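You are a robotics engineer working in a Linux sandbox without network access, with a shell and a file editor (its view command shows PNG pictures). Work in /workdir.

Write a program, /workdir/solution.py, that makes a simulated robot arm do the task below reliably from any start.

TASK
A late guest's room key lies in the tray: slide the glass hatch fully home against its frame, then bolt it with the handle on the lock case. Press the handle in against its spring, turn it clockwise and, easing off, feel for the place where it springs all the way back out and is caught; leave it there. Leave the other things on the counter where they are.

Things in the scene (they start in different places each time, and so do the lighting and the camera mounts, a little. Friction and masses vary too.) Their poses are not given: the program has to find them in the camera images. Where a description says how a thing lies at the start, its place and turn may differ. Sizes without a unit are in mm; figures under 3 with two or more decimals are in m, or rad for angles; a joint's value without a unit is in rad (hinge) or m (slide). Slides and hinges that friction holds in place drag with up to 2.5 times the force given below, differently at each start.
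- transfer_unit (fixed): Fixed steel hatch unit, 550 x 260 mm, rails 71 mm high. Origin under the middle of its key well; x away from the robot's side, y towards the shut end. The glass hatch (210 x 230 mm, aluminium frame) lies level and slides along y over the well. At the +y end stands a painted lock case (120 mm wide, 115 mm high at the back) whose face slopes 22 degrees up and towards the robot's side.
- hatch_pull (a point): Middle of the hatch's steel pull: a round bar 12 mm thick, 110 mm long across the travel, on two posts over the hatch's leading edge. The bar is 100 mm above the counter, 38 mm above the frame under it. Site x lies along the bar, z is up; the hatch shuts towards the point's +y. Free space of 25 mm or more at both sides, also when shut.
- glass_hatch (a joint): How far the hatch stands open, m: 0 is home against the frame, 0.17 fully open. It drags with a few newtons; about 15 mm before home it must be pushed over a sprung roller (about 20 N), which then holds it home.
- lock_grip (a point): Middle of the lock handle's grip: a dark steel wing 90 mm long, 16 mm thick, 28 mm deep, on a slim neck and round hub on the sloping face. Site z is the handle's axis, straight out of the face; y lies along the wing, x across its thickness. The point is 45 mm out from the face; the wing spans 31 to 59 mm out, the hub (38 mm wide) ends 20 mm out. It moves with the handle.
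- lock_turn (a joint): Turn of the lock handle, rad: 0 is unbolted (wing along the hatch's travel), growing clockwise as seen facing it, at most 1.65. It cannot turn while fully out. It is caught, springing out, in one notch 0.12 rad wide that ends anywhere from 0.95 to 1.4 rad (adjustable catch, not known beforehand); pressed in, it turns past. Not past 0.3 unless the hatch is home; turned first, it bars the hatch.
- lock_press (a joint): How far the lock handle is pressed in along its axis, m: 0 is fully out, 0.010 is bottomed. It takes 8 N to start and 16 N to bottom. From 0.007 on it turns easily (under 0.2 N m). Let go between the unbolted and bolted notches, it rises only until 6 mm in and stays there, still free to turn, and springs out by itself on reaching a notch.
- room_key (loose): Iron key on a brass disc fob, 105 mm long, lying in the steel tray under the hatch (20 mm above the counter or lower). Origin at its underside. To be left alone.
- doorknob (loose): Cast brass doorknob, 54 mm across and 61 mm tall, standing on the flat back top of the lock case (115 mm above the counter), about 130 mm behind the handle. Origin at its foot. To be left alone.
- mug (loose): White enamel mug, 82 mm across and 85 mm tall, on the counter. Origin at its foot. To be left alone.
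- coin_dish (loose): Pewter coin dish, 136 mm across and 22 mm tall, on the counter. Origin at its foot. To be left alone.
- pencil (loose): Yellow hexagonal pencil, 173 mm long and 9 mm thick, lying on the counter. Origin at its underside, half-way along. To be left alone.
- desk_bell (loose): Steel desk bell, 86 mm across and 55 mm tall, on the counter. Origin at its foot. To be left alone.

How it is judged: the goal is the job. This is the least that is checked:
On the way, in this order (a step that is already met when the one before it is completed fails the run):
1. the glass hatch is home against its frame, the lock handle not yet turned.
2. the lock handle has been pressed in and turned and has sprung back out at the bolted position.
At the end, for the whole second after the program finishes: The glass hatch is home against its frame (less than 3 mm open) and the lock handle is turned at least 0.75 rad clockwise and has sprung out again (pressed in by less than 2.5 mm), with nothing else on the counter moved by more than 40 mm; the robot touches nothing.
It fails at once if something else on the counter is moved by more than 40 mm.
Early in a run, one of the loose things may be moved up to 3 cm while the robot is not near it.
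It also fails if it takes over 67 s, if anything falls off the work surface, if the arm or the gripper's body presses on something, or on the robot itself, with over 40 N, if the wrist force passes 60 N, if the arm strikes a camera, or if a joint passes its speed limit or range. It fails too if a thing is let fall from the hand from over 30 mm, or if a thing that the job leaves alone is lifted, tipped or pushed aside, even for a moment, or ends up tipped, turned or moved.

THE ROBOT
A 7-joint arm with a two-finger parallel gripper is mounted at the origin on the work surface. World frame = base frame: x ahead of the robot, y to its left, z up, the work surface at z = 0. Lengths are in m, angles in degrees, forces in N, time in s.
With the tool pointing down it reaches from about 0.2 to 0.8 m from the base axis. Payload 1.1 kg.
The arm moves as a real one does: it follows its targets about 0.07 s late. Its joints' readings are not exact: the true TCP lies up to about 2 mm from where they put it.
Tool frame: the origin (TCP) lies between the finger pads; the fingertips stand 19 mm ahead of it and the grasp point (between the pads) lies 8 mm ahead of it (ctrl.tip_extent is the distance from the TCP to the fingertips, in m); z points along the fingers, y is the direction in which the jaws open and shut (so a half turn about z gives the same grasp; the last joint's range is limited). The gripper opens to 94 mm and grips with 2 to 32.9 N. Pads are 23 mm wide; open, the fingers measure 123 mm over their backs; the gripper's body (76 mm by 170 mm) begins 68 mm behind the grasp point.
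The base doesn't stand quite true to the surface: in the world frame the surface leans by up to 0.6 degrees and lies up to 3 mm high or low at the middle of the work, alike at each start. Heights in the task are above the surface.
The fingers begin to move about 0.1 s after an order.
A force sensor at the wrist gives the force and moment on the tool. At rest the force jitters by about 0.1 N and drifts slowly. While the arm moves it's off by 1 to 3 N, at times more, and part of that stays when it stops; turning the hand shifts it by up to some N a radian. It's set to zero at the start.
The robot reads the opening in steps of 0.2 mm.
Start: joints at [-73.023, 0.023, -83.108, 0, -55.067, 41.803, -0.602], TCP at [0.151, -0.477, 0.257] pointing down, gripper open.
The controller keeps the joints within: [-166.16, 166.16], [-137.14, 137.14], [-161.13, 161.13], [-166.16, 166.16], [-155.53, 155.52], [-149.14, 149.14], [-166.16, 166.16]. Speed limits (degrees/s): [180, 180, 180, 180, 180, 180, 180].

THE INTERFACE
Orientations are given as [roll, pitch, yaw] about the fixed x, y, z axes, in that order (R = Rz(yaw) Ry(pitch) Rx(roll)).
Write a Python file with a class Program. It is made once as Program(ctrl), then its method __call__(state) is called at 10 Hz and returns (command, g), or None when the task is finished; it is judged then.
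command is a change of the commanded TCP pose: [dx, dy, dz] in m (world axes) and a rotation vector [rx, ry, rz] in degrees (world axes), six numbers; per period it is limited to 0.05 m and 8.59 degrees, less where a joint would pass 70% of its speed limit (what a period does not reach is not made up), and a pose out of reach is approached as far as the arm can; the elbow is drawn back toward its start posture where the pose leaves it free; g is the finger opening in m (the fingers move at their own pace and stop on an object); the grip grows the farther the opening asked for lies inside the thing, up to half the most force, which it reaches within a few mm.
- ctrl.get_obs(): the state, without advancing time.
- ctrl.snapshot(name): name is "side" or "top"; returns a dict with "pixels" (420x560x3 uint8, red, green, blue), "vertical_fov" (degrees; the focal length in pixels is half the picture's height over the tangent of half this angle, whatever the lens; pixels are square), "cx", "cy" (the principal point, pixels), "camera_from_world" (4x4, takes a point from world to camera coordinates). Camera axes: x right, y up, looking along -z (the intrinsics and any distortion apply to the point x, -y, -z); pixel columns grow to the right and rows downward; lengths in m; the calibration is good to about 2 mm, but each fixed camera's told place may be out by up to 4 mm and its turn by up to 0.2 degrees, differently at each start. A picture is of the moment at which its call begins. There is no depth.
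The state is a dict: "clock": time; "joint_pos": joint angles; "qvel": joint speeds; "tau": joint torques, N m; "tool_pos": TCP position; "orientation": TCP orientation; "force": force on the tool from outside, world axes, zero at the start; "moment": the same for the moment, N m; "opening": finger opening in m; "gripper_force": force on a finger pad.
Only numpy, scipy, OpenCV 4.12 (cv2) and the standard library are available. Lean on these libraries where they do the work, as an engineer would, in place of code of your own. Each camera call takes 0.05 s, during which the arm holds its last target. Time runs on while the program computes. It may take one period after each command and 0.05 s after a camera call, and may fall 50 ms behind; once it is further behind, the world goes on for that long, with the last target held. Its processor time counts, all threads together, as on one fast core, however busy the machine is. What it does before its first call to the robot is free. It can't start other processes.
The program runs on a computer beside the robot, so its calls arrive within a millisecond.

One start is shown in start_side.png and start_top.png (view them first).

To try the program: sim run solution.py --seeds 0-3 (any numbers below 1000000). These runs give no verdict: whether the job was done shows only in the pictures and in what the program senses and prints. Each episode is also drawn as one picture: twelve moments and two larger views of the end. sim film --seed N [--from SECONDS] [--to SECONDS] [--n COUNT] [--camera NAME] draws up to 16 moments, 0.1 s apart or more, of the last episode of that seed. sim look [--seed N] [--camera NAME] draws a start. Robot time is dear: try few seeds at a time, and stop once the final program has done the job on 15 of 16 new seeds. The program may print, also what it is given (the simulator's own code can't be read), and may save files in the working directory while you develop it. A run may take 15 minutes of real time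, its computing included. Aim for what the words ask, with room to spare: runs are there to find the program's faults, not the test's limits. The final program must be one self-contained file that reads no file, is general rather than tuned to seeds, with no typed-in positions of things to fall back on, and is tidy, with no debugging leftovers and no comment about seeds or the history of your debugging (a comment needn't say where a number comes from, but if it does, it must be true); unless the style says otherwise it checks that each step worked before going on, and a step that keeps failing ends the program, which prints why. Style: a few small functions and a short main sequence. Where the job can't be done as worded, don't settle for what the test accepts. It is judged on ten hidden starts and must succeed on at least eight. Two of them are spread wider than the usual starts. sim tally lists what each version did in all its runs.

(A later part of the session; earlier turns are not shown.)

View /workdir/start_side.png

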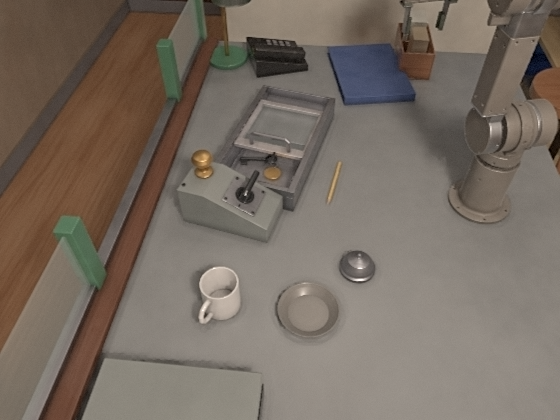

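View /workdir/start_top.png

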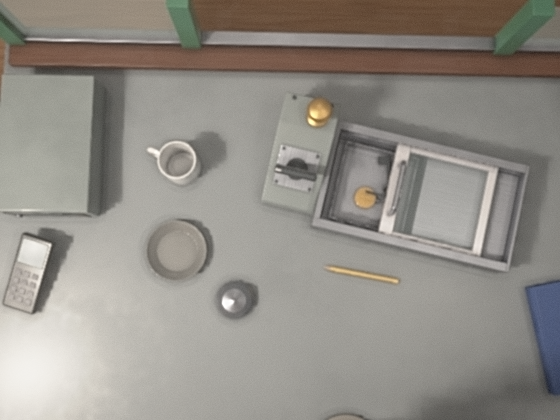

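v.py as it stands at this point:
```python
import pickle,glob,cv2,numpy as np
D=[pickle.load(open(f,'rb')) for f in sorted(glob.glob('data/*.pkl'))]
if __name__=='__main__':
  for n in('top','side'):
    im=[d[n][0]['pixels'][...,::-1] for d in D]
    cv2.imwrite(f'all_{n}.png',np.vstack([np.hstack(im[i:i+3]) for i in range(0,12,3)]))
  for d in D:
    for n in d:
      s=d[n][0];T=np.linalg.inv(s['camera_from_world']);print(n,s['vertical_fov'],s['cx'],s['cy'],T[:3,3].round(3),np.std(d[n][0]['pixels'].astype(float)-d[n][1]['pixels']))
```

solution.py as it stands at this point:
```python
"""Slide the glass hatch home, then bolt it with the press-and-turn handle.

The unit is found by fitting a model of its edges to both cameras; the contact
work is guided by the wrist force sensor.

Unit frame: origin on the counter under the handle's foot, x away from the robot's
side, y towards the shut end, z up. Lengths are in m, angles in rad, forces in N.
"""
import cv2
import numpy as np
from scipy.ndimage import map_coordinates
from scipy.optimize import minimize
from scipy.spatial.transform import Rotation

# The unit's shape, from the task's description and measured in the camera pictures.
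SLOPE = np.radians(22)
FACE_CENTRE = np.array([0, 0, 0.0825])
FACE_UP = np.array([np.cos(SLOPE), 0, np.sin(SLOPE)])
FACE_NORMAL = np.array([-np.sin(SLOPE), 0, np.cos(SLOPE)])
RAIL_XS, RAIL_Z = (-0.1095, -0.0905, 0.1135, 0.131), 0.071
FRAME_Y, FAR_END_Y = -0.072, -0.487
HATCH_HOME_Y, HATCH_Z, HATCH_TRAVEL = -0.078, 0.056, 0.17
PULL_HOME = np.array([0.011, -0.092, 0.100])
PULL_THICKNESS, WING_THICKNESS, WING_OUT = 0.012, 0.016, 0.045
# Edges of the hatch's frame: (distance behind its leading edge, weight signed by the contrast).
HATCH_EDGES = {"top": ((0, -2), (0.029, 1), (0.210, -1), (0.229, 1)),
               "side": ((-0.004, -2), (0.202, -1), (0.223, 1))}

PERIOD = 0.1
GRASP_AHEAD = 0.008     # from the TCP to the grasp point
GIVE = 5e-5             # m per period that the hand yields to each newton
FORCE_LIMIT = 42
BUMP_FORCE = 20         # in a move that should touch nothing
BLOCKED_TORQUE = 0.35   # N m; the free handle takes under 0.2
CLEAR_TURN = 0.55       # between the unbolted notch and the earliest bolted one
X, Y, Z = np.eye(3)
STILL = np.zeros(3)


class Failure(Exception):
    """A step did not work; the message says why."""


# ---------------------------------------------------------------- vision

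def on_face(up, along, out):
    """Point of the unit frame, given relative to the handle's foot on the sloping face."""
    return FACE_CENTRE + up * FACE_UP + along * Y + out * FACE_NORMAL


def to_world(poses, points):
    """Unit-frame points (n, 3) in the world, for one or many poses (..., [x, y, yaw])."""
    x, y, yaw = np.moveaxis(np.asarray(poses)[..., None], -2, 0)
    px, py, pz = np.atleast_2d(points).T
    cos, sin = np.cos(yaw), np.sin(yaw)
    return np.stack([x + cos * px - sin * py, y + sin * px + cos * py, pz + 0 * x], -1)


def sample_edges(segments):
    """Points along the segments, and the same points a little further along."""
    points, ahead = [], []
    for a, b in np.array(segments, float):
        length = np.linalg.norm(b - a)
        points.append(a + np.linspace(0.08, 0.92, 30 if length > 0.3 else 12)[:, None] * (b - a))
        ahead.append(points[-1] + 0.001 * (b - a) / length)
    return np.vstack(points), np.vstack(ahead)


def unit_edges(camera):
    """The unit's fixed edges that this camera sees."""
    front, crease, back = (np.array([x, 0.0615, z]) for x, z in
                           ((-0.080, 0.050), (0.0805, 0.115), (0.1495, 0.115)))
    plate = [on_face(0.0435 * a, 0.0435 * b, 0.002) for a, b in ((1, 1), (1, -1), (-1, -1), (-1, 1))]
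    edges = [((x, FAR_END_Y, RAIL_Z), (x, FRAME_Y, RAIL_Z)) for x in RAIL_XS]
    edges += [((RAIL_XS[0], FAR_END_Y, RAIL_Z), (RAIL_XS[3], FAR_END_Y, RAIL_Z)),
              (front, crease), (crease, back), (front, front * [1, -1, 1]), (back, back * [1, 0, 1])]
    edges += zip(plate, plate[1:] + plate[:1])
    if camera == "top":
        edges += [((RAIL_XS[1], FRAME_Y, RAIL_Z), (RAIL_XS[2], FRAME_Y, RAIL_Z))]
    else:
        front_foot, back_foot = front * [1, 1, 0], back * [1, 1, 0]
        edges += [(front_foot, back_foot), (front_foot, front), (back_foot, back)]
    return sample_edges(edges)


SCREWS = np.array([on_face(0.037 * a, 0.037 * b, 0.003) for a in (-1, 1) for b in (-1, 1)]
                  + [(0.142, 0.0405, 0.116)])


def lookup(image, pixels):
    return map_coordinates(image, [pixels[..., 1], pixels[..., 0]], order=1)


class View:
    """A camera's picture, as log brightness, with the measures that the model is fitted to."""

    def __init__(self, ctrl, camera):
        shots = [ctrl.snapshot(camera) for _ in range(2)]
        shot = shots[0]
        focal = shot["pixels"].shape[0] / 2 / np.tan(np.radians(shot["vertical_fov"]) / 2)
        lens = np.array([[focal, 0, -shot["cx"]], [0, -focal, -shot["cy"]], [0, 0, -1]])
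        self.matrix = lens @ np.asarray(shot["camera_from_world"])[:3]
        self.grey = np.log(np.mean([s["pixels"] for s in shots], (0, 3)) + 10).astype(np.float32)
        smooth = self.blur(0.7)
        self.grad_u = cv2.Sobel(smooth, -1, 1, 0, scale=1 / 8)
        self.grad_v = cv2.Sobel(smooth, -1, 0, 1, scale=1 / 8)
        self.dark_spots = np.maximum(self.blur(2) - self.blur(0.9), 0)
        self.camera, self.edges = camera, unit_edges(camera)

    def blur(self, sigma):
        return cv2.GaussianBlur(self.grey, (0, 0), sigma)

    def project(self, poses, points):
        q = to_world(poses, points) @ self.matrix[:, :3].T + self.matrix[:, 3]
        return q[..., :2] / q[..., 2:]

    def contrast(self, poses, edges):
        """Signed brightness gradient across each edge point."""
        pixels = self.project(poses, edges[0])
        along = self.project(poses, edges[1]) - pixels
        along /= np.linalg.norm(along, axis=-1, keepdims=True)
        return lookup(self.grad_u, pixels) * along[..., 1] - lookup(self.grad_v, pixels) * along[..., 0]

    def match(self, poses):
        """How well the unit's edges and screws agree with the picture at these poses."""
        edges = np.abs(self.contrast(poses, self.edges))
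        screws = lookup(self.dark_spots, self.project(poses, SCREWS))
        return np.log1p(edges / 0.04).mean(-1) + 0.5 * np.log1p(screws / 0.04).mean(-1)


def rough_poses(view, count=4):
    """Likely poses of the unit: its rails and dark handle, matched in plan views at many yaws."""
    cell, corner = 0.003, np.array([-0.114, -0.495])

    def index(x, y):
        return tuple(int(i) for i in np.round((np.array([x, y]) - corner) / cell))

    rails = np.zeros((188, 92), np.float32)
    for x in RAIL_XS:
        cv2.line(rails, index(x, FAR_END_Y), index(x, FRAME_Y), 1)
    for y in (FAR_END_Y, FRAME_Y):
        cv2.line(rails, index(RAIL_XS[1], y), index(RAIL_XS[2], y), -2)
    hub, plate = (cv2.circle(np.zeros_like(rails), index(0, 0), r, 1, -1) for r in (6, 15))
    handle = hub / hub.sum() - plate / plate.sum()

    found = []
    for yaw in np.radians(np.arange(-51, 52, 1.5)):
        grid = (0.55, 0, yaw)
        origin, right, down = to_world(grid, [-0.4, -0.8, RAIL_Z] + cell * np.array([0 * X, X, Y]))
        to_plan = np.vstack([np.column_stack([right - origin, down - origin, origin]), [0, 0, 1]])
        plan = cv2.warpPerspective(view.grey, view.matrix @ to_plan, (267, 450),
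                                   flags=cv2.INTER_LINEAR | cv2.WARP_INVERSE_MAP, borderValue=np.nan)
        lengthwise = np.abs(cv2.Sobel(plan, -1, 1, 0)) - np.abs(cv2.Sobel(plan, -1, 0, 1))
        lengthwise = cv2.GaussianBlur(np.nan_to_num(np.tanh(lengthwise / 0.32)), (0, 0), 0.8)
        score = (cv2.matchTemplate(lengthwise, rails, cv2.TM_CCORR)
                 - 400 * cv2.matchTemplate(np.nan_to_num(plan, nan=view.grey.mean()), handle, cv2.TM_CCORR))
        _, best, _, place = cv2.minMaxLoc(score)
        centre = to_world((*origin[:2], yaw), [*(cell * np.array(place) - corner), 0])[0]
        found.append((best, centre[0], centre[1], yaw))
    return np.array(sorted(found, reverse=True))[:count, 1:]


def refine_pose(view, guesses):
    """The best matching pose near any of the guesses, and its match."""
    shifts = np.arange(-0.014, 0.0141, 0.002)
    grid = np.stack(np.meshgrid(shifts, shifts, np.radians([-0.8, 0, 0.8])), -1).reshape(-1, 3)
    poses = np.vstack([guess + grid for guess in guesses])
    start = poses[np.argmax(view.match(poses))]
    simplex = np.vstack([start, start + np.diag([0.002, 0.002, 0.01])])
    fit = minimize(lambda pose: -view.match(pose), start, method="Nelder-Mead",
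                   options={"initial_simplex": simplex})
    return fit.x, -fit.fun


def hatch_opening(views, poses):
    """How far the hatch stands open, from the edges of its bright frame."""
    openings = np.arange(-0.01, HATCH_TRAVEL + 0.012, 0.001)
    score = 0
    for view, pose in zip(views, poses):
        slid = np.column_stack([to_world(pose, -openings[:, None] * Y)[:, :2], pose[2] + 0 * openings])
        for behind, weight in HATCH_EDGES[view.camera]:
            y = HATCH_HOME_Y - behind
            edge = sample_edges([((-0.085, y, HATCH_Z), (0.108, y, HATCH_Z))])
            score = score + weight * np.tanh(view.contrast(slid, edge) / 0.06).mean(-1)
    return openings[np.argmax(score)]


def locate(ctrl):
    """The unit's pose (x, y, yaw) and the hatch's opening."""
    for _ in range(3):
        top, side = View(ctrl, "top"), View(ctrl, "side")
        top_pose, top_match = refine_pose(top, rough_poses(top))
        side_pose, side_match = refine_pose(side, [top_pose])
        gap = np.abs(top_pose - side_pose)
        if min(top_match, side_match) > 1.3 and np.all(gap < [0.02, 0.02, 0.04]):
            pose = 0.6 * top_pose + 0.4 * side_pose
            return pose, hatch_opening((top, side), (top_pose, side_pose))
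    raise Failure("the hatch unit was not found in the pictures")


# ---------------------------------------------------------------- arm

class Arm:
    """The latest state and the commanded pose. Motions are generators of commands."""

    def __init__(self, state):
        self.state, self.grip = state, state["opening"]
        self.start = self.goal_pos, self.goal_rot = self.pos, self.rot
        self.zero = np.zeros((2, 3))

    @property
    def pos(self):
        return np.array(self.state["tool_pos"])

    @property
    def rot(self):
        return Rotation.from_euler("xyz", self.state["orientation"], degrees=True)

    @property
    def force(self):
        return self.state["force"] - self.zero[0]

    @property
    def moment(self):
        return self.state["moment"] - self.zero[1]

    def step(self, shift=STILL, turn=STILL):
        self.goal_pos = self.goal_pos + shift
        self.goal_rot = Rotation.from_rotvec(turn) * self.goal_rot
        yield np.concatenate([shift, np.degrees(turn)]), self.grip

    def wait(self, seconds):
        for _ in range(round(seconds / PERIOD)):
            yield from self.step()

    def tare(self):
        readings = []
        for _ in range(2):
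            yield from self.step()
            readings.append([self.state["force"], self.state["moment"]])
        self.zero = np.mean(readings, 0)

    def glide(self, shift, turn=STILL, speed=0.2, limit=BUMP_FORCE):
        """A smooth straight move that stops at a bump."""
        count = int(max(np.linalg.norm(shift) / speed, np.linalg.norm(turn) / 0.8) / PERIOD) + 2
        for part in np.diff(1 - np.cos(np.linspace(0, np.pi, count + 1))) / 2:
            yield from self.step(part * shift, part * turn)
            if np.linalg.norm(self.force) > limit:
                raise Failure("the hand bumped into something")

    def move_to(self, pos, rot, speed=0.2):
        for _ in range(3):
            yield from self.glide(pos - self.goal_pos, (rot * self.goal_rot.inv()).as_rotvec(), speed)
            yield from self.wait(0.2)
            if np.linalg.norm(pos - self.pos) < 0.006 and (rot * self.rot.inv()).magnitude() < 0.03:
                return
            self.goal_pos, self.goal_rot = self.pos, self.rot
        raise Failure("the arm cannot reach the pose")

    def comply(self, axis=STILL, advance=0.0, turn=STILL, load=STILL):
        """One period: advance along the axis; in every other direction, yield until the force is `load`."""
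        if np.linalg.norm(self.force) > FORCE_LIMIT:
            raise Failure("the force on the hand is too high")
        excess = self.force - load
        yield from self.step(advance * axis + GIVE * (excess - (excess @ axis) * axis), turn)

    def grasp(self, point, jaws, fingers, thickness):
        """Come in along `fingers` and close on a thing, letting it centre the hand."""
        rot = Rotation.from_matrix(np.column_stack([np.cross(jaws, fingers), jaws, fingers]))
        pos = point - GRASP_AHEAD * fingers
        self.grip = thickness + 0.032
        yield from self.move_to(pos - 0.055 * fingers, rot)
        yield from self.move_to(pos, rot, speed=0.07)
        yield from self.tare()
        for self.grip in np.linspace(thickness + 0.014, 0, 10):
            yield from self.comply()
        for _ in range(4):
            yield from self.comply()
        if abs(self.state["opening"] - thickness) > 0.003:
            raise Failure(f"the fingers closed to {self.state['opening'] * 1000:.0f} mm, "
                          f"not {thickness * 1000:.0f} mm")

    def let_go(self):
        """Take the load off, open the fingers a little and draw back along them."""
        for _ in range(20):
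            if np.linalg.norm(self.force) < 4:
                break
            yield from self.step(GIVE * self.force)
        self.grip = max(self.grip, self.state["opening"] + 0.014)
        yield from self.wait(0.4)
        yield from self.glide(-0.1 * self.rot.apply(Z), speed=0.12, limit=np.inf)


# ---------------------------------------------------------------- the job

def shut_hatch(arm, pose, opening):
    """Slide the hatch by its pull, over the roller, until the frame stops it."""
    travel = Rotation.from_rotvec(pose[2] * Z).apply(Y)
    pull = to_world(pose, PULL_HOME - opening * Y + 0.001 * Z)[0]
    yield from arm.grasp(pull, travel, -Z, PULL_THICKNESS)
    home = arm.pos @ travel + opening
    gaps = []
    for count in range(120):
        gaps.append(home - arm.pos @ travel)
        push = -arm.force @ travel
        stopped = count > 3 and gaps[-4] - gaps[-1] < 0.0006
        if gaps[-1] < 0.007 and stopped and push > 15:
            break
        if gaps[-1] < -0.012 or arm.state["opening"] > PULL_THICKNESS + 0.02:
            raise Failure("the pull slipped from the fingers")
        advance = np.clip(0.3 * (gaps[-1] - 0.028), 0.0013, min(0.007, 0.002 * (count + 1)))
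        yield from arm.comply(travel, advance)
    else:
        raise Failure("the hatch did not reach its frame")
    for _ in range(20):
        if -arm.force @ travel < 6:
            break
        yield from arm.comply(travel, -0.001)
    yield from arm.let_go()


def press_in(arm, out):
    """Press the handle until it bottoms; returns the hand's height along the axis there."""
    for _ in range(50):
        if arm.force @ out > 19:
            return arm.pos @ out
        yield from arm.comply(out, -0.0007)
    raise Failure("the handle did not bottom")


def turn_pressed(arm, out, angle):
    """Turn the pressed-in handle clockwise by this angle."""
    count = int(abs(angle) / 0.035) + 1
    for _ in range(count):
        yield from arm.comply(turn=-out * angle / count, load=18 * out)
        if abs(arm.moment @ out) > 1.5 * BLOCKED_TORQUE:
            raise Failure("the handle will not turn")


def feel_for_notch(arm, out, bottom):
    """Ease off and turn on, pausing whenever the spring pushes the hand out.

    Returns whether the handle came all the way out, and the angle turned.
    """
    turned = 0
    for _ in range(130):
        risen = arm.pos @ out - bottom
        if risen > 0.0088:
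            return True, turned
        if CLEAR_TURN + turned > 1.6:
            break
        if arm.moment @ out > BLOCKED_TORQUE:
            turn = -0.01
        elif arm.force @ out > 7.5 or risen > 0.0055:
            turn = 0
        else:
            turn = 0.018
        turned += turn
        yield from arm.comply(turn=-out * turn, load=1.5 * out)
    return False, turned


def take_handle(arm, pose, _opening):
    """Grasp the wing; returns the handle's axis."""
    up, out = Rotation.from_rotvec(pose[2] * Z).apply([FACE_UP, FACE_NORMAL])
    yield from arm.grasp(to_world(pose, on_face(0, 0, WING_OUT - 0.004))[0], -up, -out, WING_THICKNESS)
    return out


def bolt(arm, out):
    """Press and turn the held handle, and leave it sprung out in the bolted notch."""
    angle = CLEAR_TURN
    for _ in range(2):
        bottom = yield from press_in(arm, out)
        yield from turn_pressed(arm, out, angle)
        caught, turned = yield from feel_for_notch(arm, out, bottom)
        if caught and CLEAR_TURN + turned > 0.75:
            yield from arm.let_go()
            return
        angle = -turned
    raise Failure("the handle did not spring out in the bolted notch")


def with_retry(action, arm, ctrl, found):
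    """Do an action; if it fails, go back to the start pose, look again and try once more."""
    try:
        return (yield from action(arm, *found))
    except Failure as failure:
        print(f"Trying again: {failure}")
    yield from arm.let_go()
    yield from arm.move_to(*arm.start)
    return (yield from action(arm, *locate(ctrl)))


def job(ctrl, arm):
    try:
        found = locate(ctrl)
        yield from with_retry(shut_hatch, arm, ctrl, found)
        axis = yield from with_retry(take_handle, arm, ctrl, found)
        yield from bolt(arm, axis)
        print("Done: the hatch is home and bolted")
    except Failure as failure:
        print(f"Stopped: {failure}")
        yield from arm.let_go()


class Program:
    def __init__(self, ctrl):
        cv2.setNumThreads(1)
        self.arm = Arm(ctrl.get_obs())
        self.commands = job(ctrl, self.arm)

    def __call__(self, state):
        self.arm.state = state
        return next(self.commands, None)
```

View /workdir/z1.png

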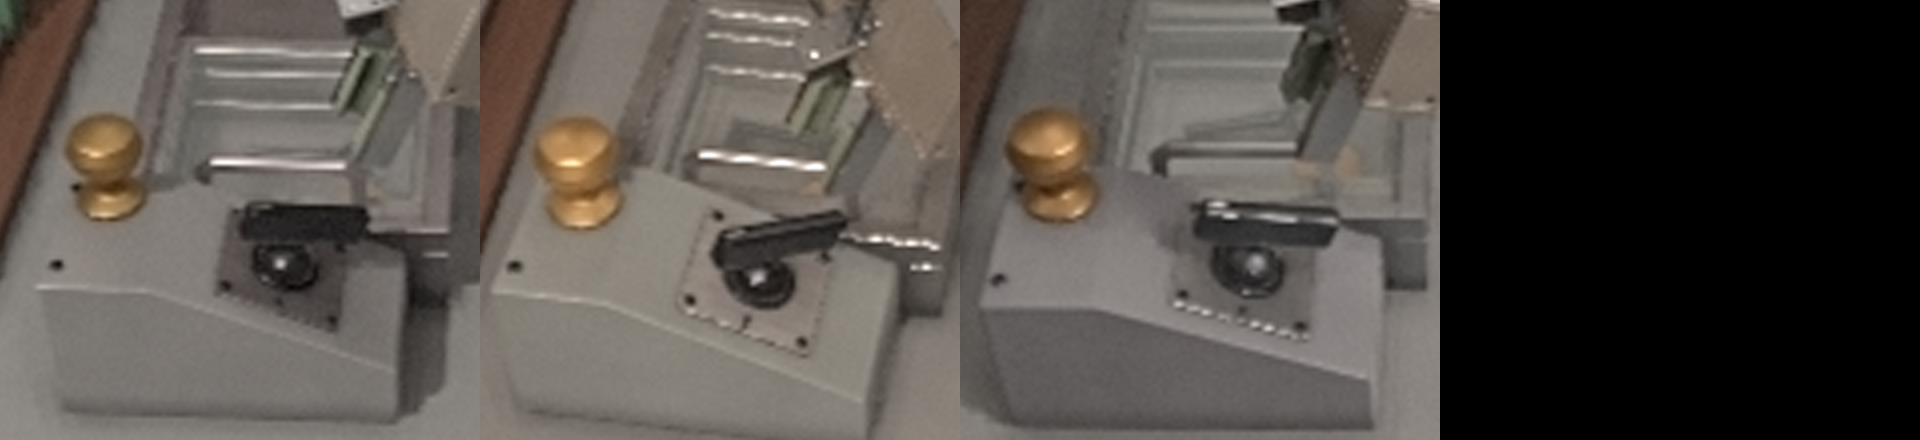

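```bash
cd /workdir; python3 - <<'E'
s=open('solution.py').read()
def r(a,b):
    global s
    assert a in s,a
    s=s.replace(a,b)
r("if gaps[-1] < 0.007 and stopped and push > 15:\n","if gaps[-1] < 0.009 and stopped and push > 24:     # beyond the roller in both place and force\n")
r("gaps[-1] < -0.012","gaps[-1] < -0.015")
r('''    for _ in range(20):
        if -arm.force @ travel < 6:''','''    for _ in range(25):
        if -arm.force @ travel < 6:''')
r('''        for _ in range(20):
            if np.linalg.norm(self.force) < 4:''','''        for _ in range(10):
            if np.linalg.norm(self.force) < 5:''')
r('''        for self.grip in np.linspace(thickness + 0.014, 0, 10):
            yield from self.comply()
        for _ in range(4):
            yield from self.comply()
''','''        for grip in np.linspace(thickness + 0.014, -0.012, 14):
            self.grip = max(grip, 0)
            yield from self.comply()
''')
r('''        bottom = yield from press_in(arm, out)
        yield from turn_pressed(arm, out, angle)
''','''        yield from press_in(arm, out)
        yield from turn_pressed(arm, out, angle)
        bottom = yield from press_in(arm, out)
''')
open('solution.py','w').write(s)
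E
cat solution.py dbg.txt > d.py; sim run d.py --seeds 100-107 | grep -v -e drawn -e printed -e ' log '; python3 an.py 8
```

View /workdir/z1.png

```text
seed 100: ran (34.18 s, 1.38 s of it while the program computed)
  peaks (forces smoothed over 0.04 s; joint_speed as a share of its limit): {'wrist_N': 30.01, 'joint_speed': 0.26}
    Done: the hatch is home and bolted
seed 101: ran (32.97 s, 0.68 s of it while the program computed)
  peaks (forces smoothed over 0.04 s; joint_speed as a share of its limit): {'wrist_N': 28.57, 'joint_speed': 0.31}
    Done: the hatch is home and bolted
seed 102: ran (35.09 s, 1.19 s of it while the program computed)
  peaks (forces smoothed over 0.04 s; joint_speed as a share of its limit): {'wrist_N': 25.91, 'joint_speed': 0.29}
    Done: the hatch is home and bolted
seed 103: ran (30.97 s, 1.07 s of it while the program computed)
  peaks (forces smoothed over 0.04 s; joint_speed as a share of its limit): {'wrist_N': 24.92, 'joint_speed': 0.31}
    Done: the hatch is home and bolted
seed 104: ran (34.4 s, 1.0 s of it while the program computed)
  peaks (forces smoothed over 0.04 s; joint_speed as a share of its limit): {'wrist_N': 26.23, 'joint_speed': 0.29}
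    Done: the hatch is home and bolted
seed 105: ran (35.49 s, 0.59 s of it while the program computed)
  peaks (forces smoothed over 0.04 s; joint_speed as a share of its limit): {'wrist_N': 26.1, 'joint_speed': 0.29}
    Done: the hatch is home and bolted
seed 106: ran (33.1 s, 0.7 s of it while the program computed)
  peaks (forces smoothed over 0.04 s; joint_speed as a share of its limit): {'wrist_N': 29.25, 'joint_speed': 0.31}
    Done: the hatch is home and bolted
seed 107: ran (32.87 s, 1.07 s of it while the program computed)
  peaks (forces smoothed over 0.04 s; joint_speed as a share of its limit): {'wrist_N': 25.6, 'joint_speed': 0.34}
    Done: the hatch is home and bolted
8 run
logs/1799218667.32.pkl T=29.5 [573.5 148.4  12.7] op 91
   hatch: y0 err -0.6 home y -3.6 gap 3.0 drag 5.1 roller 16.7 at -13.9 end F 24.8 maxopen 11.7
   lock: grasp [1.5 0.3 0.5] end [ 4.9 -1.1 -1.3] pressed 10.3 ledge 3.8 Fledge -13.6..2.4 ang 0.84 Mturn 0.11 Mseek 0.18 Fend 7.0 lat 7.9 n 46 maxJ [ 73.  24. 105.   5.  57.  44.  88.]
logs/1799218667.79.pkl T=31.6 [613.   48.    0.9] op 164
   hatch: y0 err 1.2 home y 3.6 gap -2.4 drag 4.8 roller 16.9 at -14.1 end F 24.5 maxopen 11.7
   lock: grasp [ 1.1 -0.4  0.5] end [-2.1  2.  -1.1] pressed 10.3 ledge 3.7 Fledge -3.9..3.8 ang 1.23 Mturn 0.13 Mseek 0.12 Fend 7.3 lat 10.9 n 58 maxJ [ 73.  30. 102.   5.  55.  46.  85.]
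logs/1799218672.43.pkl T=32.8 [564.2 169.9 -11.9] op 119
   hatch: y0 err 0.3 home y 5.7 gap -5.3 drag 6.7 roller 17.9 at -14.3 end F 24.1 maxopen 11.7
   lock: grasp [ 1.4 -0.3  0.5] end [-3.3  2.1 -1.6] pressed 10.2 ledge 3.3 Fledge -10.4..6.2 ang 0.91 Mturn 0.15 Mseek 0.13 Fend 7.0 lat 10.4 n 49 maxJ [ 73.  15. 103.  16.  58.  42.  47.]
logs/1799218676.98.pkl T=33.7 [617.  189.    1.6] op 134
   hatch: y0 err -0.1 home y 3.0 gap -3.0 drag 3.9 roller 16.1 at -14.1 end F 25.6 maxopen 11.7
   lock: grasp [-0.5 -0.5  0.4] end [-3.4  1.4 -1.2] pressed 10.2 ledge 3.7 Fledge -3.3..1.7 ang 1.07 Mturn 0.12 Mseek 0.12 Fend 6.8 lat 9.0 n 62 maxJ [73. 26. 97.  9. 57. 47. 67.]
logs/1799218713.75.pkl T=33.0 [630.7 117.3  -2. ] op 144
   hatch: y0 err 0.1 home y 2.3 gap -2.2 drag 4.0 roller 16.1 at -14.4 end F 26.0 maxopen 11.7
   lock: grasp [4.9 0.  0.6] end [ 3.3  1.6 -1.2] pressed 10.2 ledge 3.7 Fledge -9.2..5.5 ang 1.21 Mturn 0.11 Mseek 0.12 Fend 7.8 lat 10.2 n 60 maxJ [73. 27. 97.  8. 56. 47. 72.]
logs/1799218714.47.pkl T=34.1 [666.7 192.   -0. ] op 116
   hatch: y0 err -1.4 home y 0.3 gap -1.7 drag 6.8 roller 19.1 at -14.4 end F 25.4 maxopen 11.7
   lock: grasp [ 0.  -0.4 -0.2] end [-0.5 -0.  -1.8] pressed 10.2 ledge 3.7 Fledge -7.7..6.4 ang 1.13 Mturn 0.12 Mseek 0.15 Fend 7.2 lat 9.3 n 70 maxJ [73. 34. 92.  9. 57. 52. 67.]
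logs/1799218718.86.pkl T=31.7 [651.7  41.6  -2.5] op 155
   hatch: y0 err 0.8 home y 5.0 gap -4.2 drag 5.1 roller 18.3 at -14.2 end F 24.6 maxopen 11.7
   lock: grasp [ 0.7 -0.3  0.3] end [-3.2  1.8 -1.3] pressed 10.2 ledge 3.7 Fledge -5.2..5.3 ang 0.91 Mturn 0.15 Mseek 0.11 Fend 7.3 lat 13.3 n 50 maxJ [73. 34. 96.  6. 55. 49. 81.]
logs/1799218727.78.pkl T=31.5 [540.5  84.9  15.1] op 110
   hatch: y0 err 0.5 home y 4.0 gap -3.5 drag 4.7 roller 16.9 at -14.4 end F 25.4 maxopen 11.7
   lock: grasp [ 1.7 -0.3  0.3] end [-1.7  1.8 -1.3] pressed 10.3 ledge 3.7 Fledge -8.4..5.1 ang 1.10 Mturn 0.13 Mseek 0.15 Fend 7.5 lat 13.5 n 52 maxJ [ 73.  22. 112.   5.  56.  42. 101.]
```

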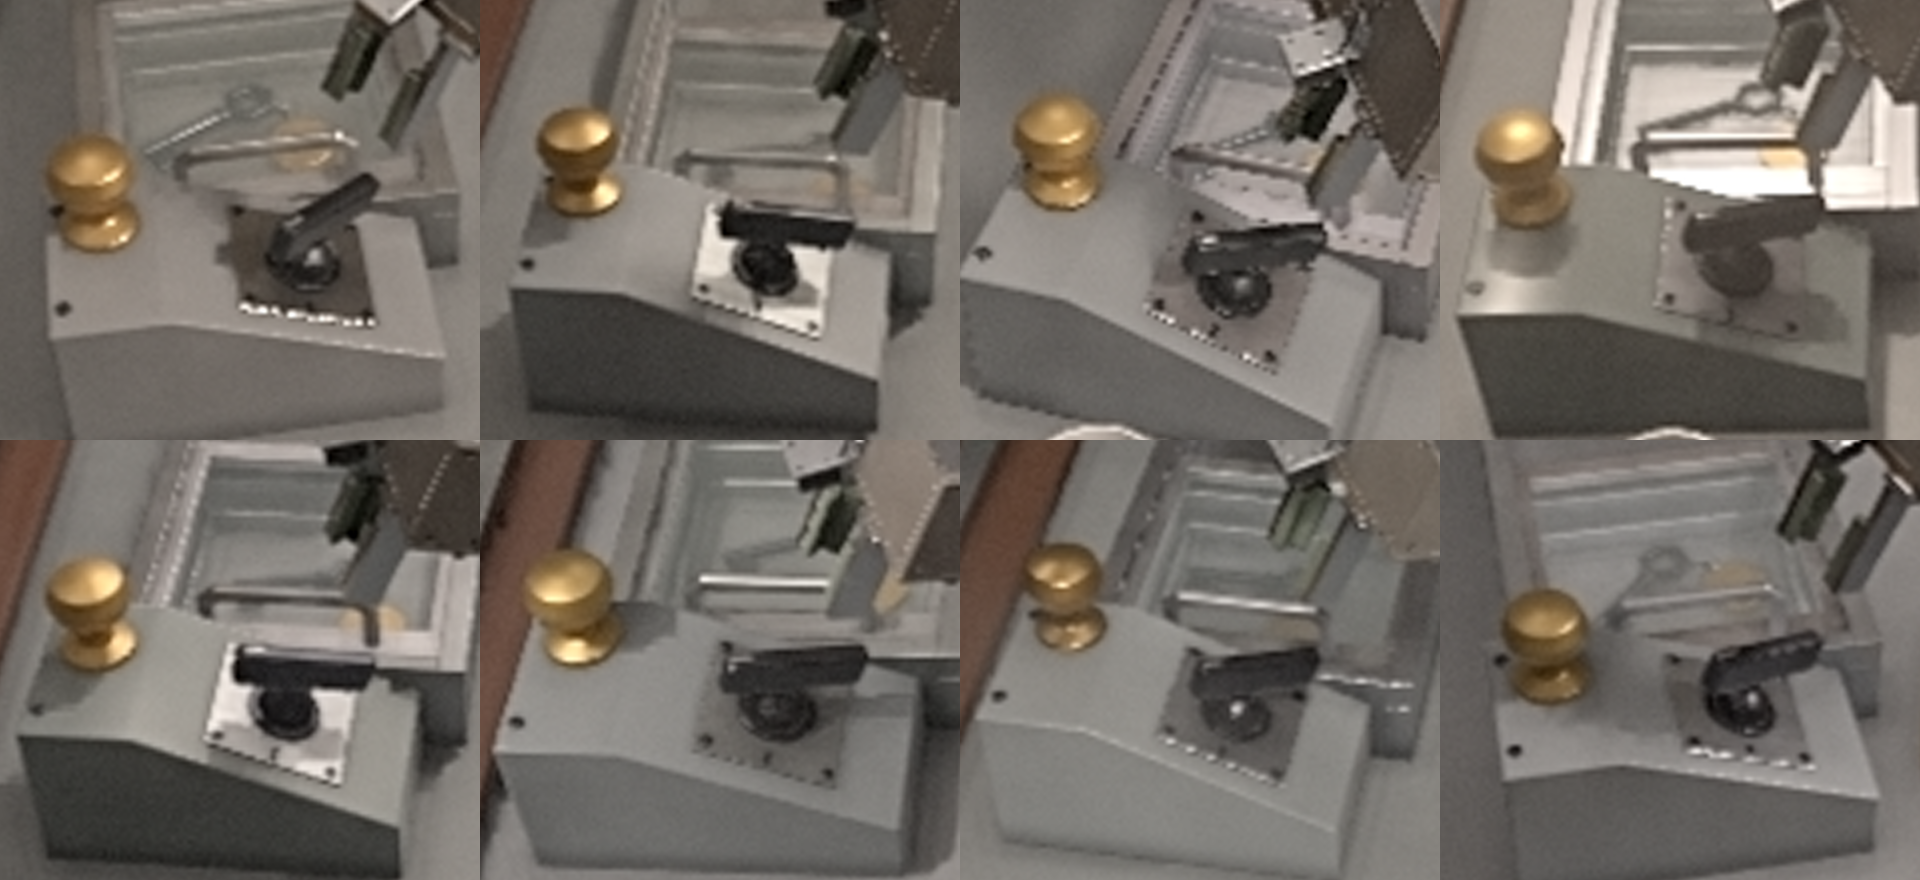

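```bash
cd /workdir; cat > st.py <<'E'
from solution import *
import pickle,glob
from v import D
cv2.setNumThreads(1);np.set_printoptions(suppress=True,precision=2)
D=D+[pickle.load(open(f,'rb'))['first'] for f in sorted(glob.glob('logs/*.pkl'))[3:]]
rng=np.random.default_rng(0)
class C:
    def __init__(s,d,f=None): s.d=d;s.i=0;s.f=f
    def snapshot(s,n):
        s.i+=1;x=dict(s.d[n][s.i%2])
        return s.f(x,n) if s.f else x
for d in D:
    p,o=locate(C(d));t,sd=View(C(d),'top'),View(C(d),'side');a,m=refine_pose(t,[p]);b,n=refine_pose(sd,[p])
    def dark(x,n): x['pixels']=np.clip(x['pixels']*.45+rng.normal(size=x['pixels'].shape)*3,0,255);return x
    def bright(x,n): x['pixels']=np.clip(x['pixels']*1.5,0,255);return x
    def crop(x,n):
        if n=='top': x['pixels']=x['pixels'][:,:int(t.project(p,np.array([0,-.2,.07]))[0,0])]
        return x
    def turn(x,n):
        T=np.eye(4);T[:3,:3]=Rotation.from_rotvec([0,0,-.35*np.sign(p[2])]).as_matrix();c=np.r_[p[:2],0];T[:3,3]=c-T[:3,:3]@c;x['camera_from_world']=x['camera_from_world']@T;return x
    r=[]
    for f in(dark,bright,crop,turn):
        try: q,oo=locate(C(d,f));r.append(f"{np.abs(q-p)[:2].max()*1e3:.1f}/{(oo-o)*1e3:.0f}")
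        except Failure: r.append('FAIL')
    print(f"{m:.2f} {n:.2f}",(a-b)*[1e3,1e3,57.3],r)
E
python3 st.py
```

```text
1.92 1.90 [ 6.91  0.04 -0.3 ] ['0.1/0', '0.2/0', '0.1/-3', '0.1/0']
1.79 2.13 [ 0.69  0.78 -0.23] ['0.0/0', '0.0/-1', '0.1/0', '0.0/0']
1.94 1.88 [-1.39  8.03  0.15] ['0.2/0', '0.2/0', '0.1/0', '0.0/0']
1.96 1.80 [-0.99 -2.53 -0.34] ['0.0/0', '0.1/0', '0.0/0', '0.0/0']
2.04 1.90 [-2.97 -2.29 -0.32] ['0.0/0', '0.2/-1', '0.1/-2', '0.0/0']
1.88 1.97 [-0.98  1.5  -0.31] ['0.0/0', '0.0/0', '0.0/1', '0.2/0']
1.94 2.09 [-2.01  0.08  0.21] ['0.0/0', '0.0/0', '0.1/0', '0.0/0']
2.00 2.21 [-2.28 -0.26 -0.2 ] ['0.0/0', '0.2/-1', '0.1/3', '0.0/0']
2.21 1.82 [ 2.91  5.3  -0.03] ['0.0/0', '0.2/0', '0.1/1', '0.0/0']
2.03 1.80 [ 4.25 -6.21  0.12] ['0.1/0', '0.0/0', '0.0/1', '0.0/0']
1.92 1.75 [ 1.27 -6.4   0.03] ['0.0/0', '0.0/0', '0.1/0', '0.0/0']
2.06 1.98 [-7.99  3.23  0.22] ['0.0/0', '0.1/0', '0.6/-1', '0.0/0']
2.12 2.10 [ 2.27  5.84 -0.1 ] ['0.0/0', '0.1/0', '0.1/0', '0.0/0']
2.27 2.15 [-0.52  7.23 -0.1 ] ['0.0/0', '0.3/0', '0.1/0', '0.1/0']
1.81 2.11 [-2.37 -5.15 -0.23] ['0.0/0', 'FAIL', '0.1/1', '0.0/0']
2.07 2.19 [ 2.15 10.32 -0.09] ['0.1/0', '0.1/4', '0.1/3', '0.0/0']
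2.06 2.10 [-1.    4.94 -0.15] ['0.0/0', '0.1/-1', '0.0/5', '0.0/0']
1.93 2.21 [ 7.13  8.61 -0.24] ['0.0/0', '0.1/0', '0.3/2', '0.0/0']
1.92 1.97 [-3.69  1.14 -0.07] ['0.0/0', '0.0/0', '0.0/2', '0.0/0']
2.03 2.05 [ 0.63 -5.2  -0.23] ['0.0/0', '0.4/0', '0.0/0', '0.0/0']
```

```bash
cd /workdir; sim run solution.py --seeds 200-207 > o.txt; grep -v -e drawn -e printed o.txt; python3 - <<'E'
import cv2,re,numpy as np
f=re.findall(r'picture: (\S+)',open('o.txt').read());print(f)
im=[]
for x in f:
    a=cv2.imread(x);im.append(np.hstack([cv2.resize(a[0:225,0:300][20:190,50:220],(320,320),interpolation=cv2.INTER_CUBIC),cv2.resize(a[695:1035,700:1040],(320,320),interpolation=cv2.INTER_AREA),cv2.resize(a[770:970,750:950],(320,320),interpolation=cv2.INTER_CUBIC)]))
cv2.imwrite('z1.png',np.vstack([np.hstack(im[i:i+2]) for i in range(0,len(im),2)]))
E
sim tally; sed -n '1,45p;160,400p' solution.py
```

View /workdir/z1.png

```text
seed 200: ran (32.65 s, 0.75 s of it while the program computed)
  peaks (forces smoothed over 0.04 s; joint_speed as a share of its limit): {'wrist_N': 27.73, 'joint_speed': 0.28}
    Done: the hatch is home and bolted
seed 201: ran (33.13 s, 0.83 s of it while the program computed)
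  peaks (forces smoothed over 0.04 s; joint_speed as a share of its limit): {'wrist_N': 29.06, 'joint_speed': 0.29}
    Done: the hatch is home and bolted
seed 202: ran (32.32 s, 0.82 s of it while the program computed)
  peaks (forces smoothed over 0.04 s; joint_speed as a share of its limit): {'wrist_N': 26.59, 'joint_speed': 0.32}
    Done: the hatch is home and bolted
seed 203: ran (31.99 s, 0.69 s of it while the program computed)
  peaks (forces smoothed over 0.04 s; joint_speed as a share of its limit): {'wrist_N': 24.21, 'joint_speed': 0.3}
    Done: the hatch is home and bolted
seed 204: ran (33.9 s, 0.7 s of it while the program computed)
  peaks (forces smoothed over 0.04 s; joint_speed as a share of its limit): {'wrist_N': 29.3, 'joint_speed': 0.28}
    Done: the hatch is home and bolted
seed 205: ran (33.11 s, 0.91 s of it while the program computed)
  peaks (forces smoothed over 0.04 s; joint_speed as a share of its limit): {'wrist_N': 25.02, 'joint_speed': 0.29}
    Done: the hatch is home and bolted
seed 206: ran (33.02 s, 0.92 s of it while the program computed)
  peaks (forces smoothed over 0.04 s; joint_speed as a share of its limit): {'wrist_N': 26.91, 'joint_speed': 0.29}
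    Done: the hatch is home and bolted
seed 207: ran (32.56 s, 0.76 s of it while the program computed)
  peaks (forces smoothed over 0.04 s; joint_speed as a share of its limit): {'wrist_N': 25.2, 'joint_speed': 0.31}
    Done: the hatch is home and bolted
8 run
['/workdir/pics/film_32_200.png', '/workdir/pics/film_32_201.png', '/workdir/pics/film_32_202.png', '/workdir/pics/film_32_203.png', '/workdir/pics/film_32_204.png', '/workdir/pics/film_32_205.png', '/workdir/pics/film_32_206.png', '/workdir/pics/film_32_207.png']
version 1, cap.py: 1 runs, on seeds 0; peak wrist force 0 N, highest fall 0 mm, largest shift of a thing to be left alone 0 mm
version 2, cap.py: 11 runs, on seeds 1-11; peak wrist force 0 N, highest fall 0 mm, largest shift of a thing to be left alone 0 mm
version 3, e1.py: 1 runs, on seeds 0; peak wrist force 33 N, highest fall 0 mm, largest shift of a thing to be left alone 0 mm
version 4, d.py: 3 runs, on seeds 1-3; peak wrist force 33 N, highest fall 0 mm, largest shift of a thing to be left alone 0 mm
version 5, d.py: 8 runs, on seeds 100-107; peak wrist force 30 N, highest fall 0 mm, largest shift of a thing to be left alone 0 mm
version 6, solution.py as it stands: 8 runs, on seeds 200-207; peak wrist force 29 N, highest fall 0 mm, largest shift of a thing to be left alone 0 mm
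"""Slide the glass hatch home, then bolt it with the press-and-turn handle.

The unit is found by fitting a model of its edges to both cameras; the contact
work is guided by the wrist force sensor.

Unit frame: origin on the counter under the handle's foot, x away from the robot's
side, y towards the shut end, z up. Lengths are in m, angles in rad, forces in N.
"""
import cv2
import numpy as np
from scipy.ndimage import map_coordinates
from scipy.optimize import minimize
from scipy.spatial.transform import Rotation

# The unit's shape, from the task's description and measured in the camera pictures.
SLOPE = np.radians(22)
FACE_CENTRE = np.array([0, 0, 0.0825])
FACE_UP = np.array([np.cos(SLOPE), 0, np.sin(SLOPE)])
FACE_NORMAL = np.array([-np.sin(SLOPE), 0, np.cos(SLOPE)])
RAIL_XS, RAIL_Z = (-0.1095, -0.0905, 0.1135, 0.131), 0.071
FRAME_Y, FAR_END_Y = -0.072, -0.487
HATCH_HOME_Y, HATCH_Z, HATCH_TRAVEL = -0.078, 0.056, 0.17
PULL_HOME = np.array([0.011, -0.092, 0.100])
PULL_THICKNESS, WING_THICKNESS, WING_OUT = 0.012, 0.016, 0.045
# Edges of the hatch's frame: (distance behind its leading edge, weight signed by the contrast).
HATCH_EDGES = {"top": ((0, -2), (0.029, 1), (0.210, -1), (0.229, 1)),
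               "side": ((-0.004, -2), (0.202, -1), (0.223, 1))}

PERIOD = 0.1
GRASP_AHEAD = 0.008     # from the TCP to the grasp point
GIVE = 5e-5             # m per period that the hand yields to each newton
FORCE_LIMIT = 42
BUMP_FORCE = 20         # in a move that should touch nothing
BLOCKED_TORQUE = 0.35   # N m; the free handle takes under 0.2
CLEAR_TURN = 0.55       # between the unbolted notch and the earliest bolted one
X, Y, Z = np.eye(3)
STILL = np.zeros(3)


class Failure(Exception):
    """A step did not work; the message says why."""


# ---------------------------------------------------------------- vision

    return np.array(sorted(found, reverse=True))[:count, 1:]


def refine_pose(view, guesses):
    """The best matching pose near any of the guesses, and its match."""
    shifts = np.arange(-0.014, 0.0141, 0.002)
    grid = np.stack(np.meshgrid(shifts, shifts, np.radians([-0.8, 0, 0.8])), -1).reshape(-1, 3)
    poses = np.vstack([guess + grid for guess in guesses])
    start = poses[np.argmax(view.match(poses))]
    simplex = np.vstack([start, start + np.diag([0.002, 0.002, 0.01])])
    fit = minimize(lambda pose: -view.match(pose), start, method="Nelder-Mead",
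                   options={"initial_simplex": simplex})
    return fit.x, -fit.fun


def hatch_opening(views, poses):
    """How far the hatch stands open, from the edges of its bright frame."""
    openings = np.arange(-0.01, HATCH_TRAVEL + 0.012, 0.001)
    score = 0
    for view, pose in zip(views, poses):
        slid = np.column_stack([to_world(pose, -openings[:, None] * Y)[:, :2], pose[2] + 0 * openings])
        for behind, weight in HATCH_EDGES[view.camera]:
            y = HATCH_HOME_Y - behind
            edge = sample_edges([((-0.085, y, HATCH_Z), (0.108, y, HATCH_Z))])
            score = score + weight * np.tanh(view.contrast(slid, edge) / 0.06).mean(-1)
    return openings[np.argmax(score)]


def locate(ctrl):
    """The unit's pose (x, y, yaw) and the hatch's opening."""
    for _ in range(3):
        top, side = View(ctrl, "top"), View(ctrl, "side")
        top_pose, top_match = refine_pose(top, rough_poses(top))
        side_pose, side_match = refine_pose(side, [top_pose])
        gap = np.abs(top_pose - side_pose)
        if min(top_match, side_match) > 1.3 and np.all(gap < [0.02, 0.02, 0.04]):
            pose = 0.6 * top_pose + 0.4 * side_pose
            return pose, hatch_opening((top, side), (top_pose, side_pose))
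    raise Failure("the hatch unit was not found in the pictures")


# ---------------------------------------------------------------- arm

class Arm:
    """The latest state and the commanded pose. Motions are generators of commands."""

    def __init__(self, state):
        self.state, self.grip = state, state["opening"]
        self.start = self.goal_pos, self.goal_rot = self.pos, self.rot
        self.zero = np.zeros((2, 3))

    @property
    def pos(self):
        return np.array(self.state["tool_pos"])

    @property
    def rot(self):
        return Rotation.from_euler("xyz", self.state["orientation"], degrees=True)

    @property
    def force(self):
        return self.state["force"] - self.zero[0]

    @property
    def moment(self):
        return self.state["moment"] - self.zero[1]

    def step(self, shift=STILL, turn=STILL):
        self.goal_pos = self.goal_pos + shift
        self.goal_rot = Rotation.from_rotvec(turn) * self.goal_rot
        yield np.concatenate([shift, np.degrees(turn)]), self.grip

    def wait(self, seconds):
        for _ in range(round(seconds / PERIOD)):
            yield from self.step()

    def tare(self):
        readings = []
        for _ in range(2):
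            yield from self.step()
            readings.append([self.state["force"], self.state["moment"]])
        self.zero = np.mean(readings, 0)

    def glide(self, shift, turn=STILL, speed=0.2, limit=BUMP_FORCE):
        """A smooth straight move that stops at a bump."""
        count = int(max(np.linalg.norm(shift) / speed, np.linalg.norm(turn) / 0.8) / PERIOD) + 2
        for part in np.diff(1 - np.cos(np.linspace(0, np.pi, count + 1))) / 2:
            yield from self.step(part * shift, part * turn)
            if np.linalg.norm(self.force) > limit:
                raise Failure("the hand bumped into something")

    def move_to(self, pos, rot, speed=0.2):
        for _ in range(3):
            yield from self.glide(pos - self.goal_pos, (rot * self.goal_rot.inv()).as_rotvec(), speed)
            yield from self.wait(0.2)
            if np.linalg.norm(pos - self.pos) < 0.006 and (rot * self.rot.inv()).magnitude() < 0.03:
                return
            self.goal_pos, self.goal_rot = self.pos, self.rot
        raise Failure("the arm cannot reach the pose")

    def comply(self, axis=STILL, advance=0.0, turn=STILL, load=STILL):
        """One period: advance along the axis; in every other direction, yield until the force is `load`."""
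        if np.linalg.norm(self.force) > FORCE_LIMIT:
            raise Failure("the force on the hand is too high")
        excess = self.force - load
        yield from self.step(advance * axis + GIVE * (excess - (excess @ axis) * axis), turn)

    def grasp(self, point, jaws, fingers, thickness):
        """Come in along `fingers` and close on a thing, letting it centre the hand."""
        rot = Rotation.from_matrix(np.column_stack([np.cross(jaws, fingers), jaws, fingers]))
        pos = point - GRASP_AHEAD * fingers
        self.grip = thickness + 0.032
        yield from self.move_to(pos - 0.055 * fingers, rot)
        yield from self.move_to(pos, rot, speed=0.07)
        yield from self.tare()
        for grip in np.linspace(thickness + 0.014, -0.012, 14):
            self.grip = max(grip, 0)
            yield from self.comply()
        if abs(self.state["opening"] - thickness) > 0.003:
            raise Failure(f"the fingers closed to {self.state['opening'] * 1000:.0f} mm, "
                          f"not {thickness * 1000:.0f} mm")

    def let_go(self):
        """Take the load off, open the fingers a little and draw back along them."""
        for _ in range(10):
            if np.linalg.norm(self.force) < 5:
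                break
            yield from self.step(GIVE * self.force)
        self.grip = max(self.grip, self.state["opening"] + 0.014)
        yield from self.wait(0.4)
        yield from self.glide(-0.1 * self.rot.apply(Z), speed=0.12, limit=np.inf)


# ---------------------------------------------------------------- the job

def shut_hatch(arm, pose, opening):
    """Slide the hatch by its pull, over the roller, until the frame stops it."""
    travel = Rotation.from_rotvec(pose[2] * Z).apply(Y)
    pull = to_world(pose, PULL_HOME - opening * Y + 0.001 * Z)[0]
    yield from arm.grasp(pull, travel, -Z, PULL_THICKNESS)
    home = arm.pos @ travel + opening
    gaps = []
    for count in range(120):
        gaps.append(home - arm.pos @ travel)
        push = -arm.force @ travel
        stopped = count > 3 and gaps[-4] - gaps[-1] < 0.0006
        if gaps[-1] < 0.009 and stopped and push > 24:     # beyond the roller in both place and force
            break
        if gaps[-1] < -0.015 or arm.state["opening"] > PULL_THICKNESS + 0.02:
            raise Failure("the pull slipped from the fingers")
        advance = np.clip(0.3 * (gaps[-1] - 0.028), 0.0013, min(0.007, 0.002 * (count + 1)))
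        yield from arm.comply(travel, advance)
    else:
        raise Failure("the hatch did not reach its frame")
    for _ in range(25):
        if -arm.force @ travel < 6:
            break
        yield from arm.comply(travel, -0.001)
    yield from arm.let_go()


def press_in(arm, out):
    """Press the handle until it bottoms; returns the hand's height along the axis there."""
    for _ in range(50):
        if arm.force @ out > 19:
            return arm.pos @ out
        yield from arm.comply(out, -0.0007)
    raise Failure("the handle did not bottom")


def turn_pressed(arm, out, angle):
    """Turn the pressed-in handle clockwise by this angle."""
    count = int(abs(angle) / 0.035) + 1
    for _ in range(count):
        yield from arm.comply(turn=-out * angle / count, load=18 * out)
        if abs(arm.moment @ out) > 1.5 * BLOCKED_TORQUE:
            raise Failure("the handle will not turn")


def feel_for_notch(arm, out, bottom):
    """Ease off and turn on, pausing whenever the spring pushes the hand out.

    Returns whether the handle came all the way out, and the angle turned.
    """
    turned = 0
    for _ in range(130):
        risen = arm.pos @ out - bottom
        if risen > 0.0088:
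            return True, turned
        if CLEAR_TURN + turned > 1.6:
            break
        if arm.moment @ out > BLOCKED_TORQUE:
            turn = -0.01
        elif arm.force @ out > 7.5 or risen > 0.0055:
            turn = 0
        else:
            turn = 0.018
        turned += turn
        yield from arm.comply(turn=-out * turn, load=1.5 * out)
    return False, turned


def take_handle(arm, pose, _opening):
    """Grasp the wing; returns the handle's axis."""
    up, out = Rotation.from_rotvec(pose[2] * Z).apply([FACE_UP, FACE_NORMAL])
    yield from arm.grasp(to_world(pose, on_face(0, 0, WING_OUT - 0.004))[0], -up, -out, WING_THICKNESS)
    return out


def bolt(arm, out):
    """Press and turn the held handle, and leave it sprung out in the bolted notch."""
    angle = CLEAR_TURN
    for _ in range(2):
        yield from press_in(arm, out)
        yield from turn_pressed(arm, out, angle)
        bottom = yield from press_in(arm, out)
        caught, turned = yield from feel_for_notch(arm, out, bottom)
        if caught and CLEAR_TURN + turned > 0.75:
            yield from arm.let_go()
            return
        angle = -turned
    raise Failure("the handle did not spring out in the bolted notch")


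def with_retry(action, arm, ctrl, found):
    """Do an action; if it fails, go back to the start pose, look again and try once more."""
    try:
        return (yield from action(arm, *found))
    except Failure as failure:
        print(f"Trying again: {failure}")
    yield from arm.let_go()
    yield from arm.move_to(*arm.start)
    return (yield from action(arm, *locate(ctrl)))


def job(ctrl, arm):
    try:
        found = locate(ctrl)
        yield from with_retry(shut_hatch, arm, ctrl, found)
        axis = yield from with_retry(take_handle, arm, ctrl, found)
        yield from bolt(arm, axis)
```

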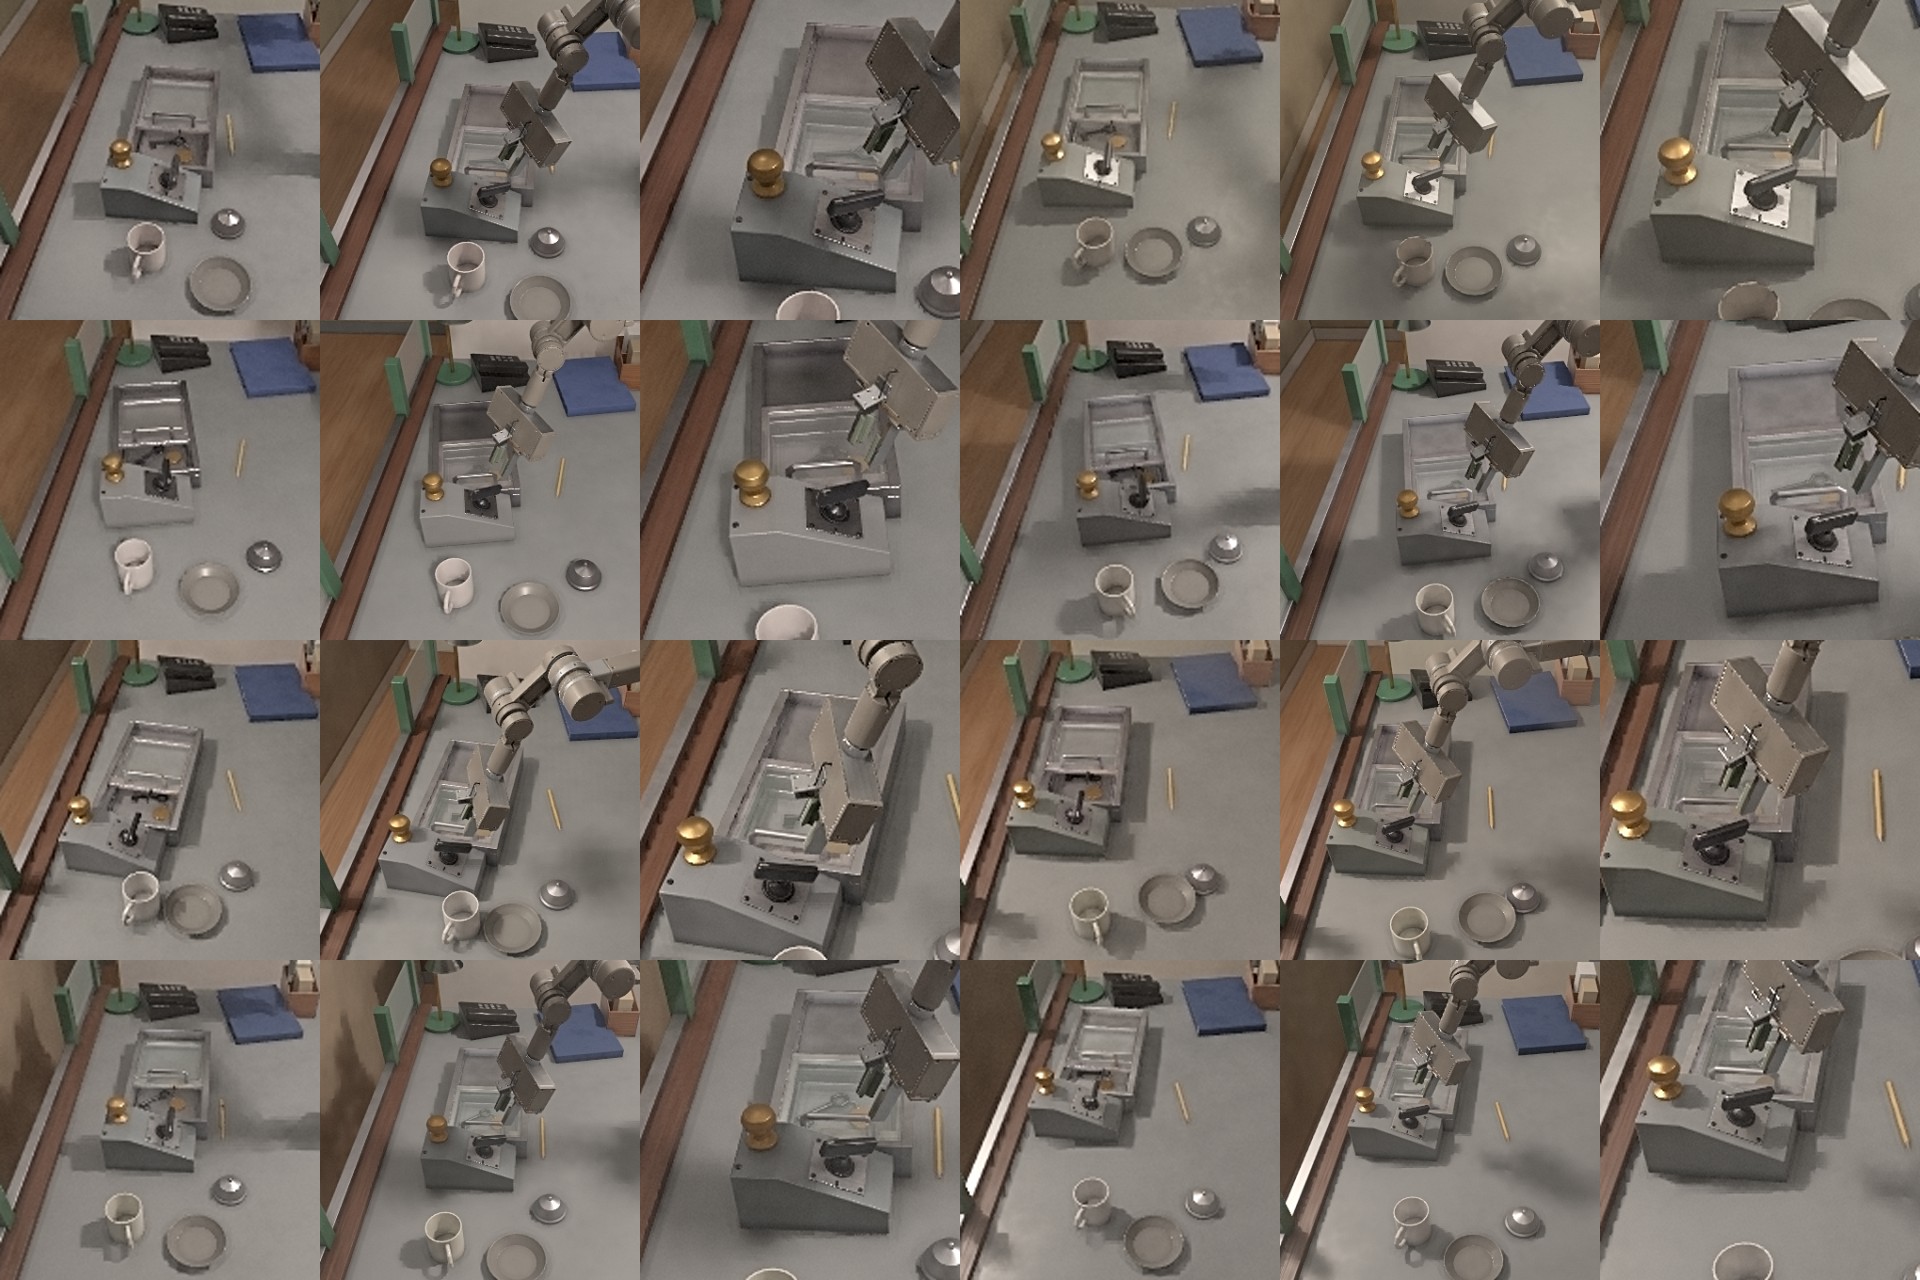

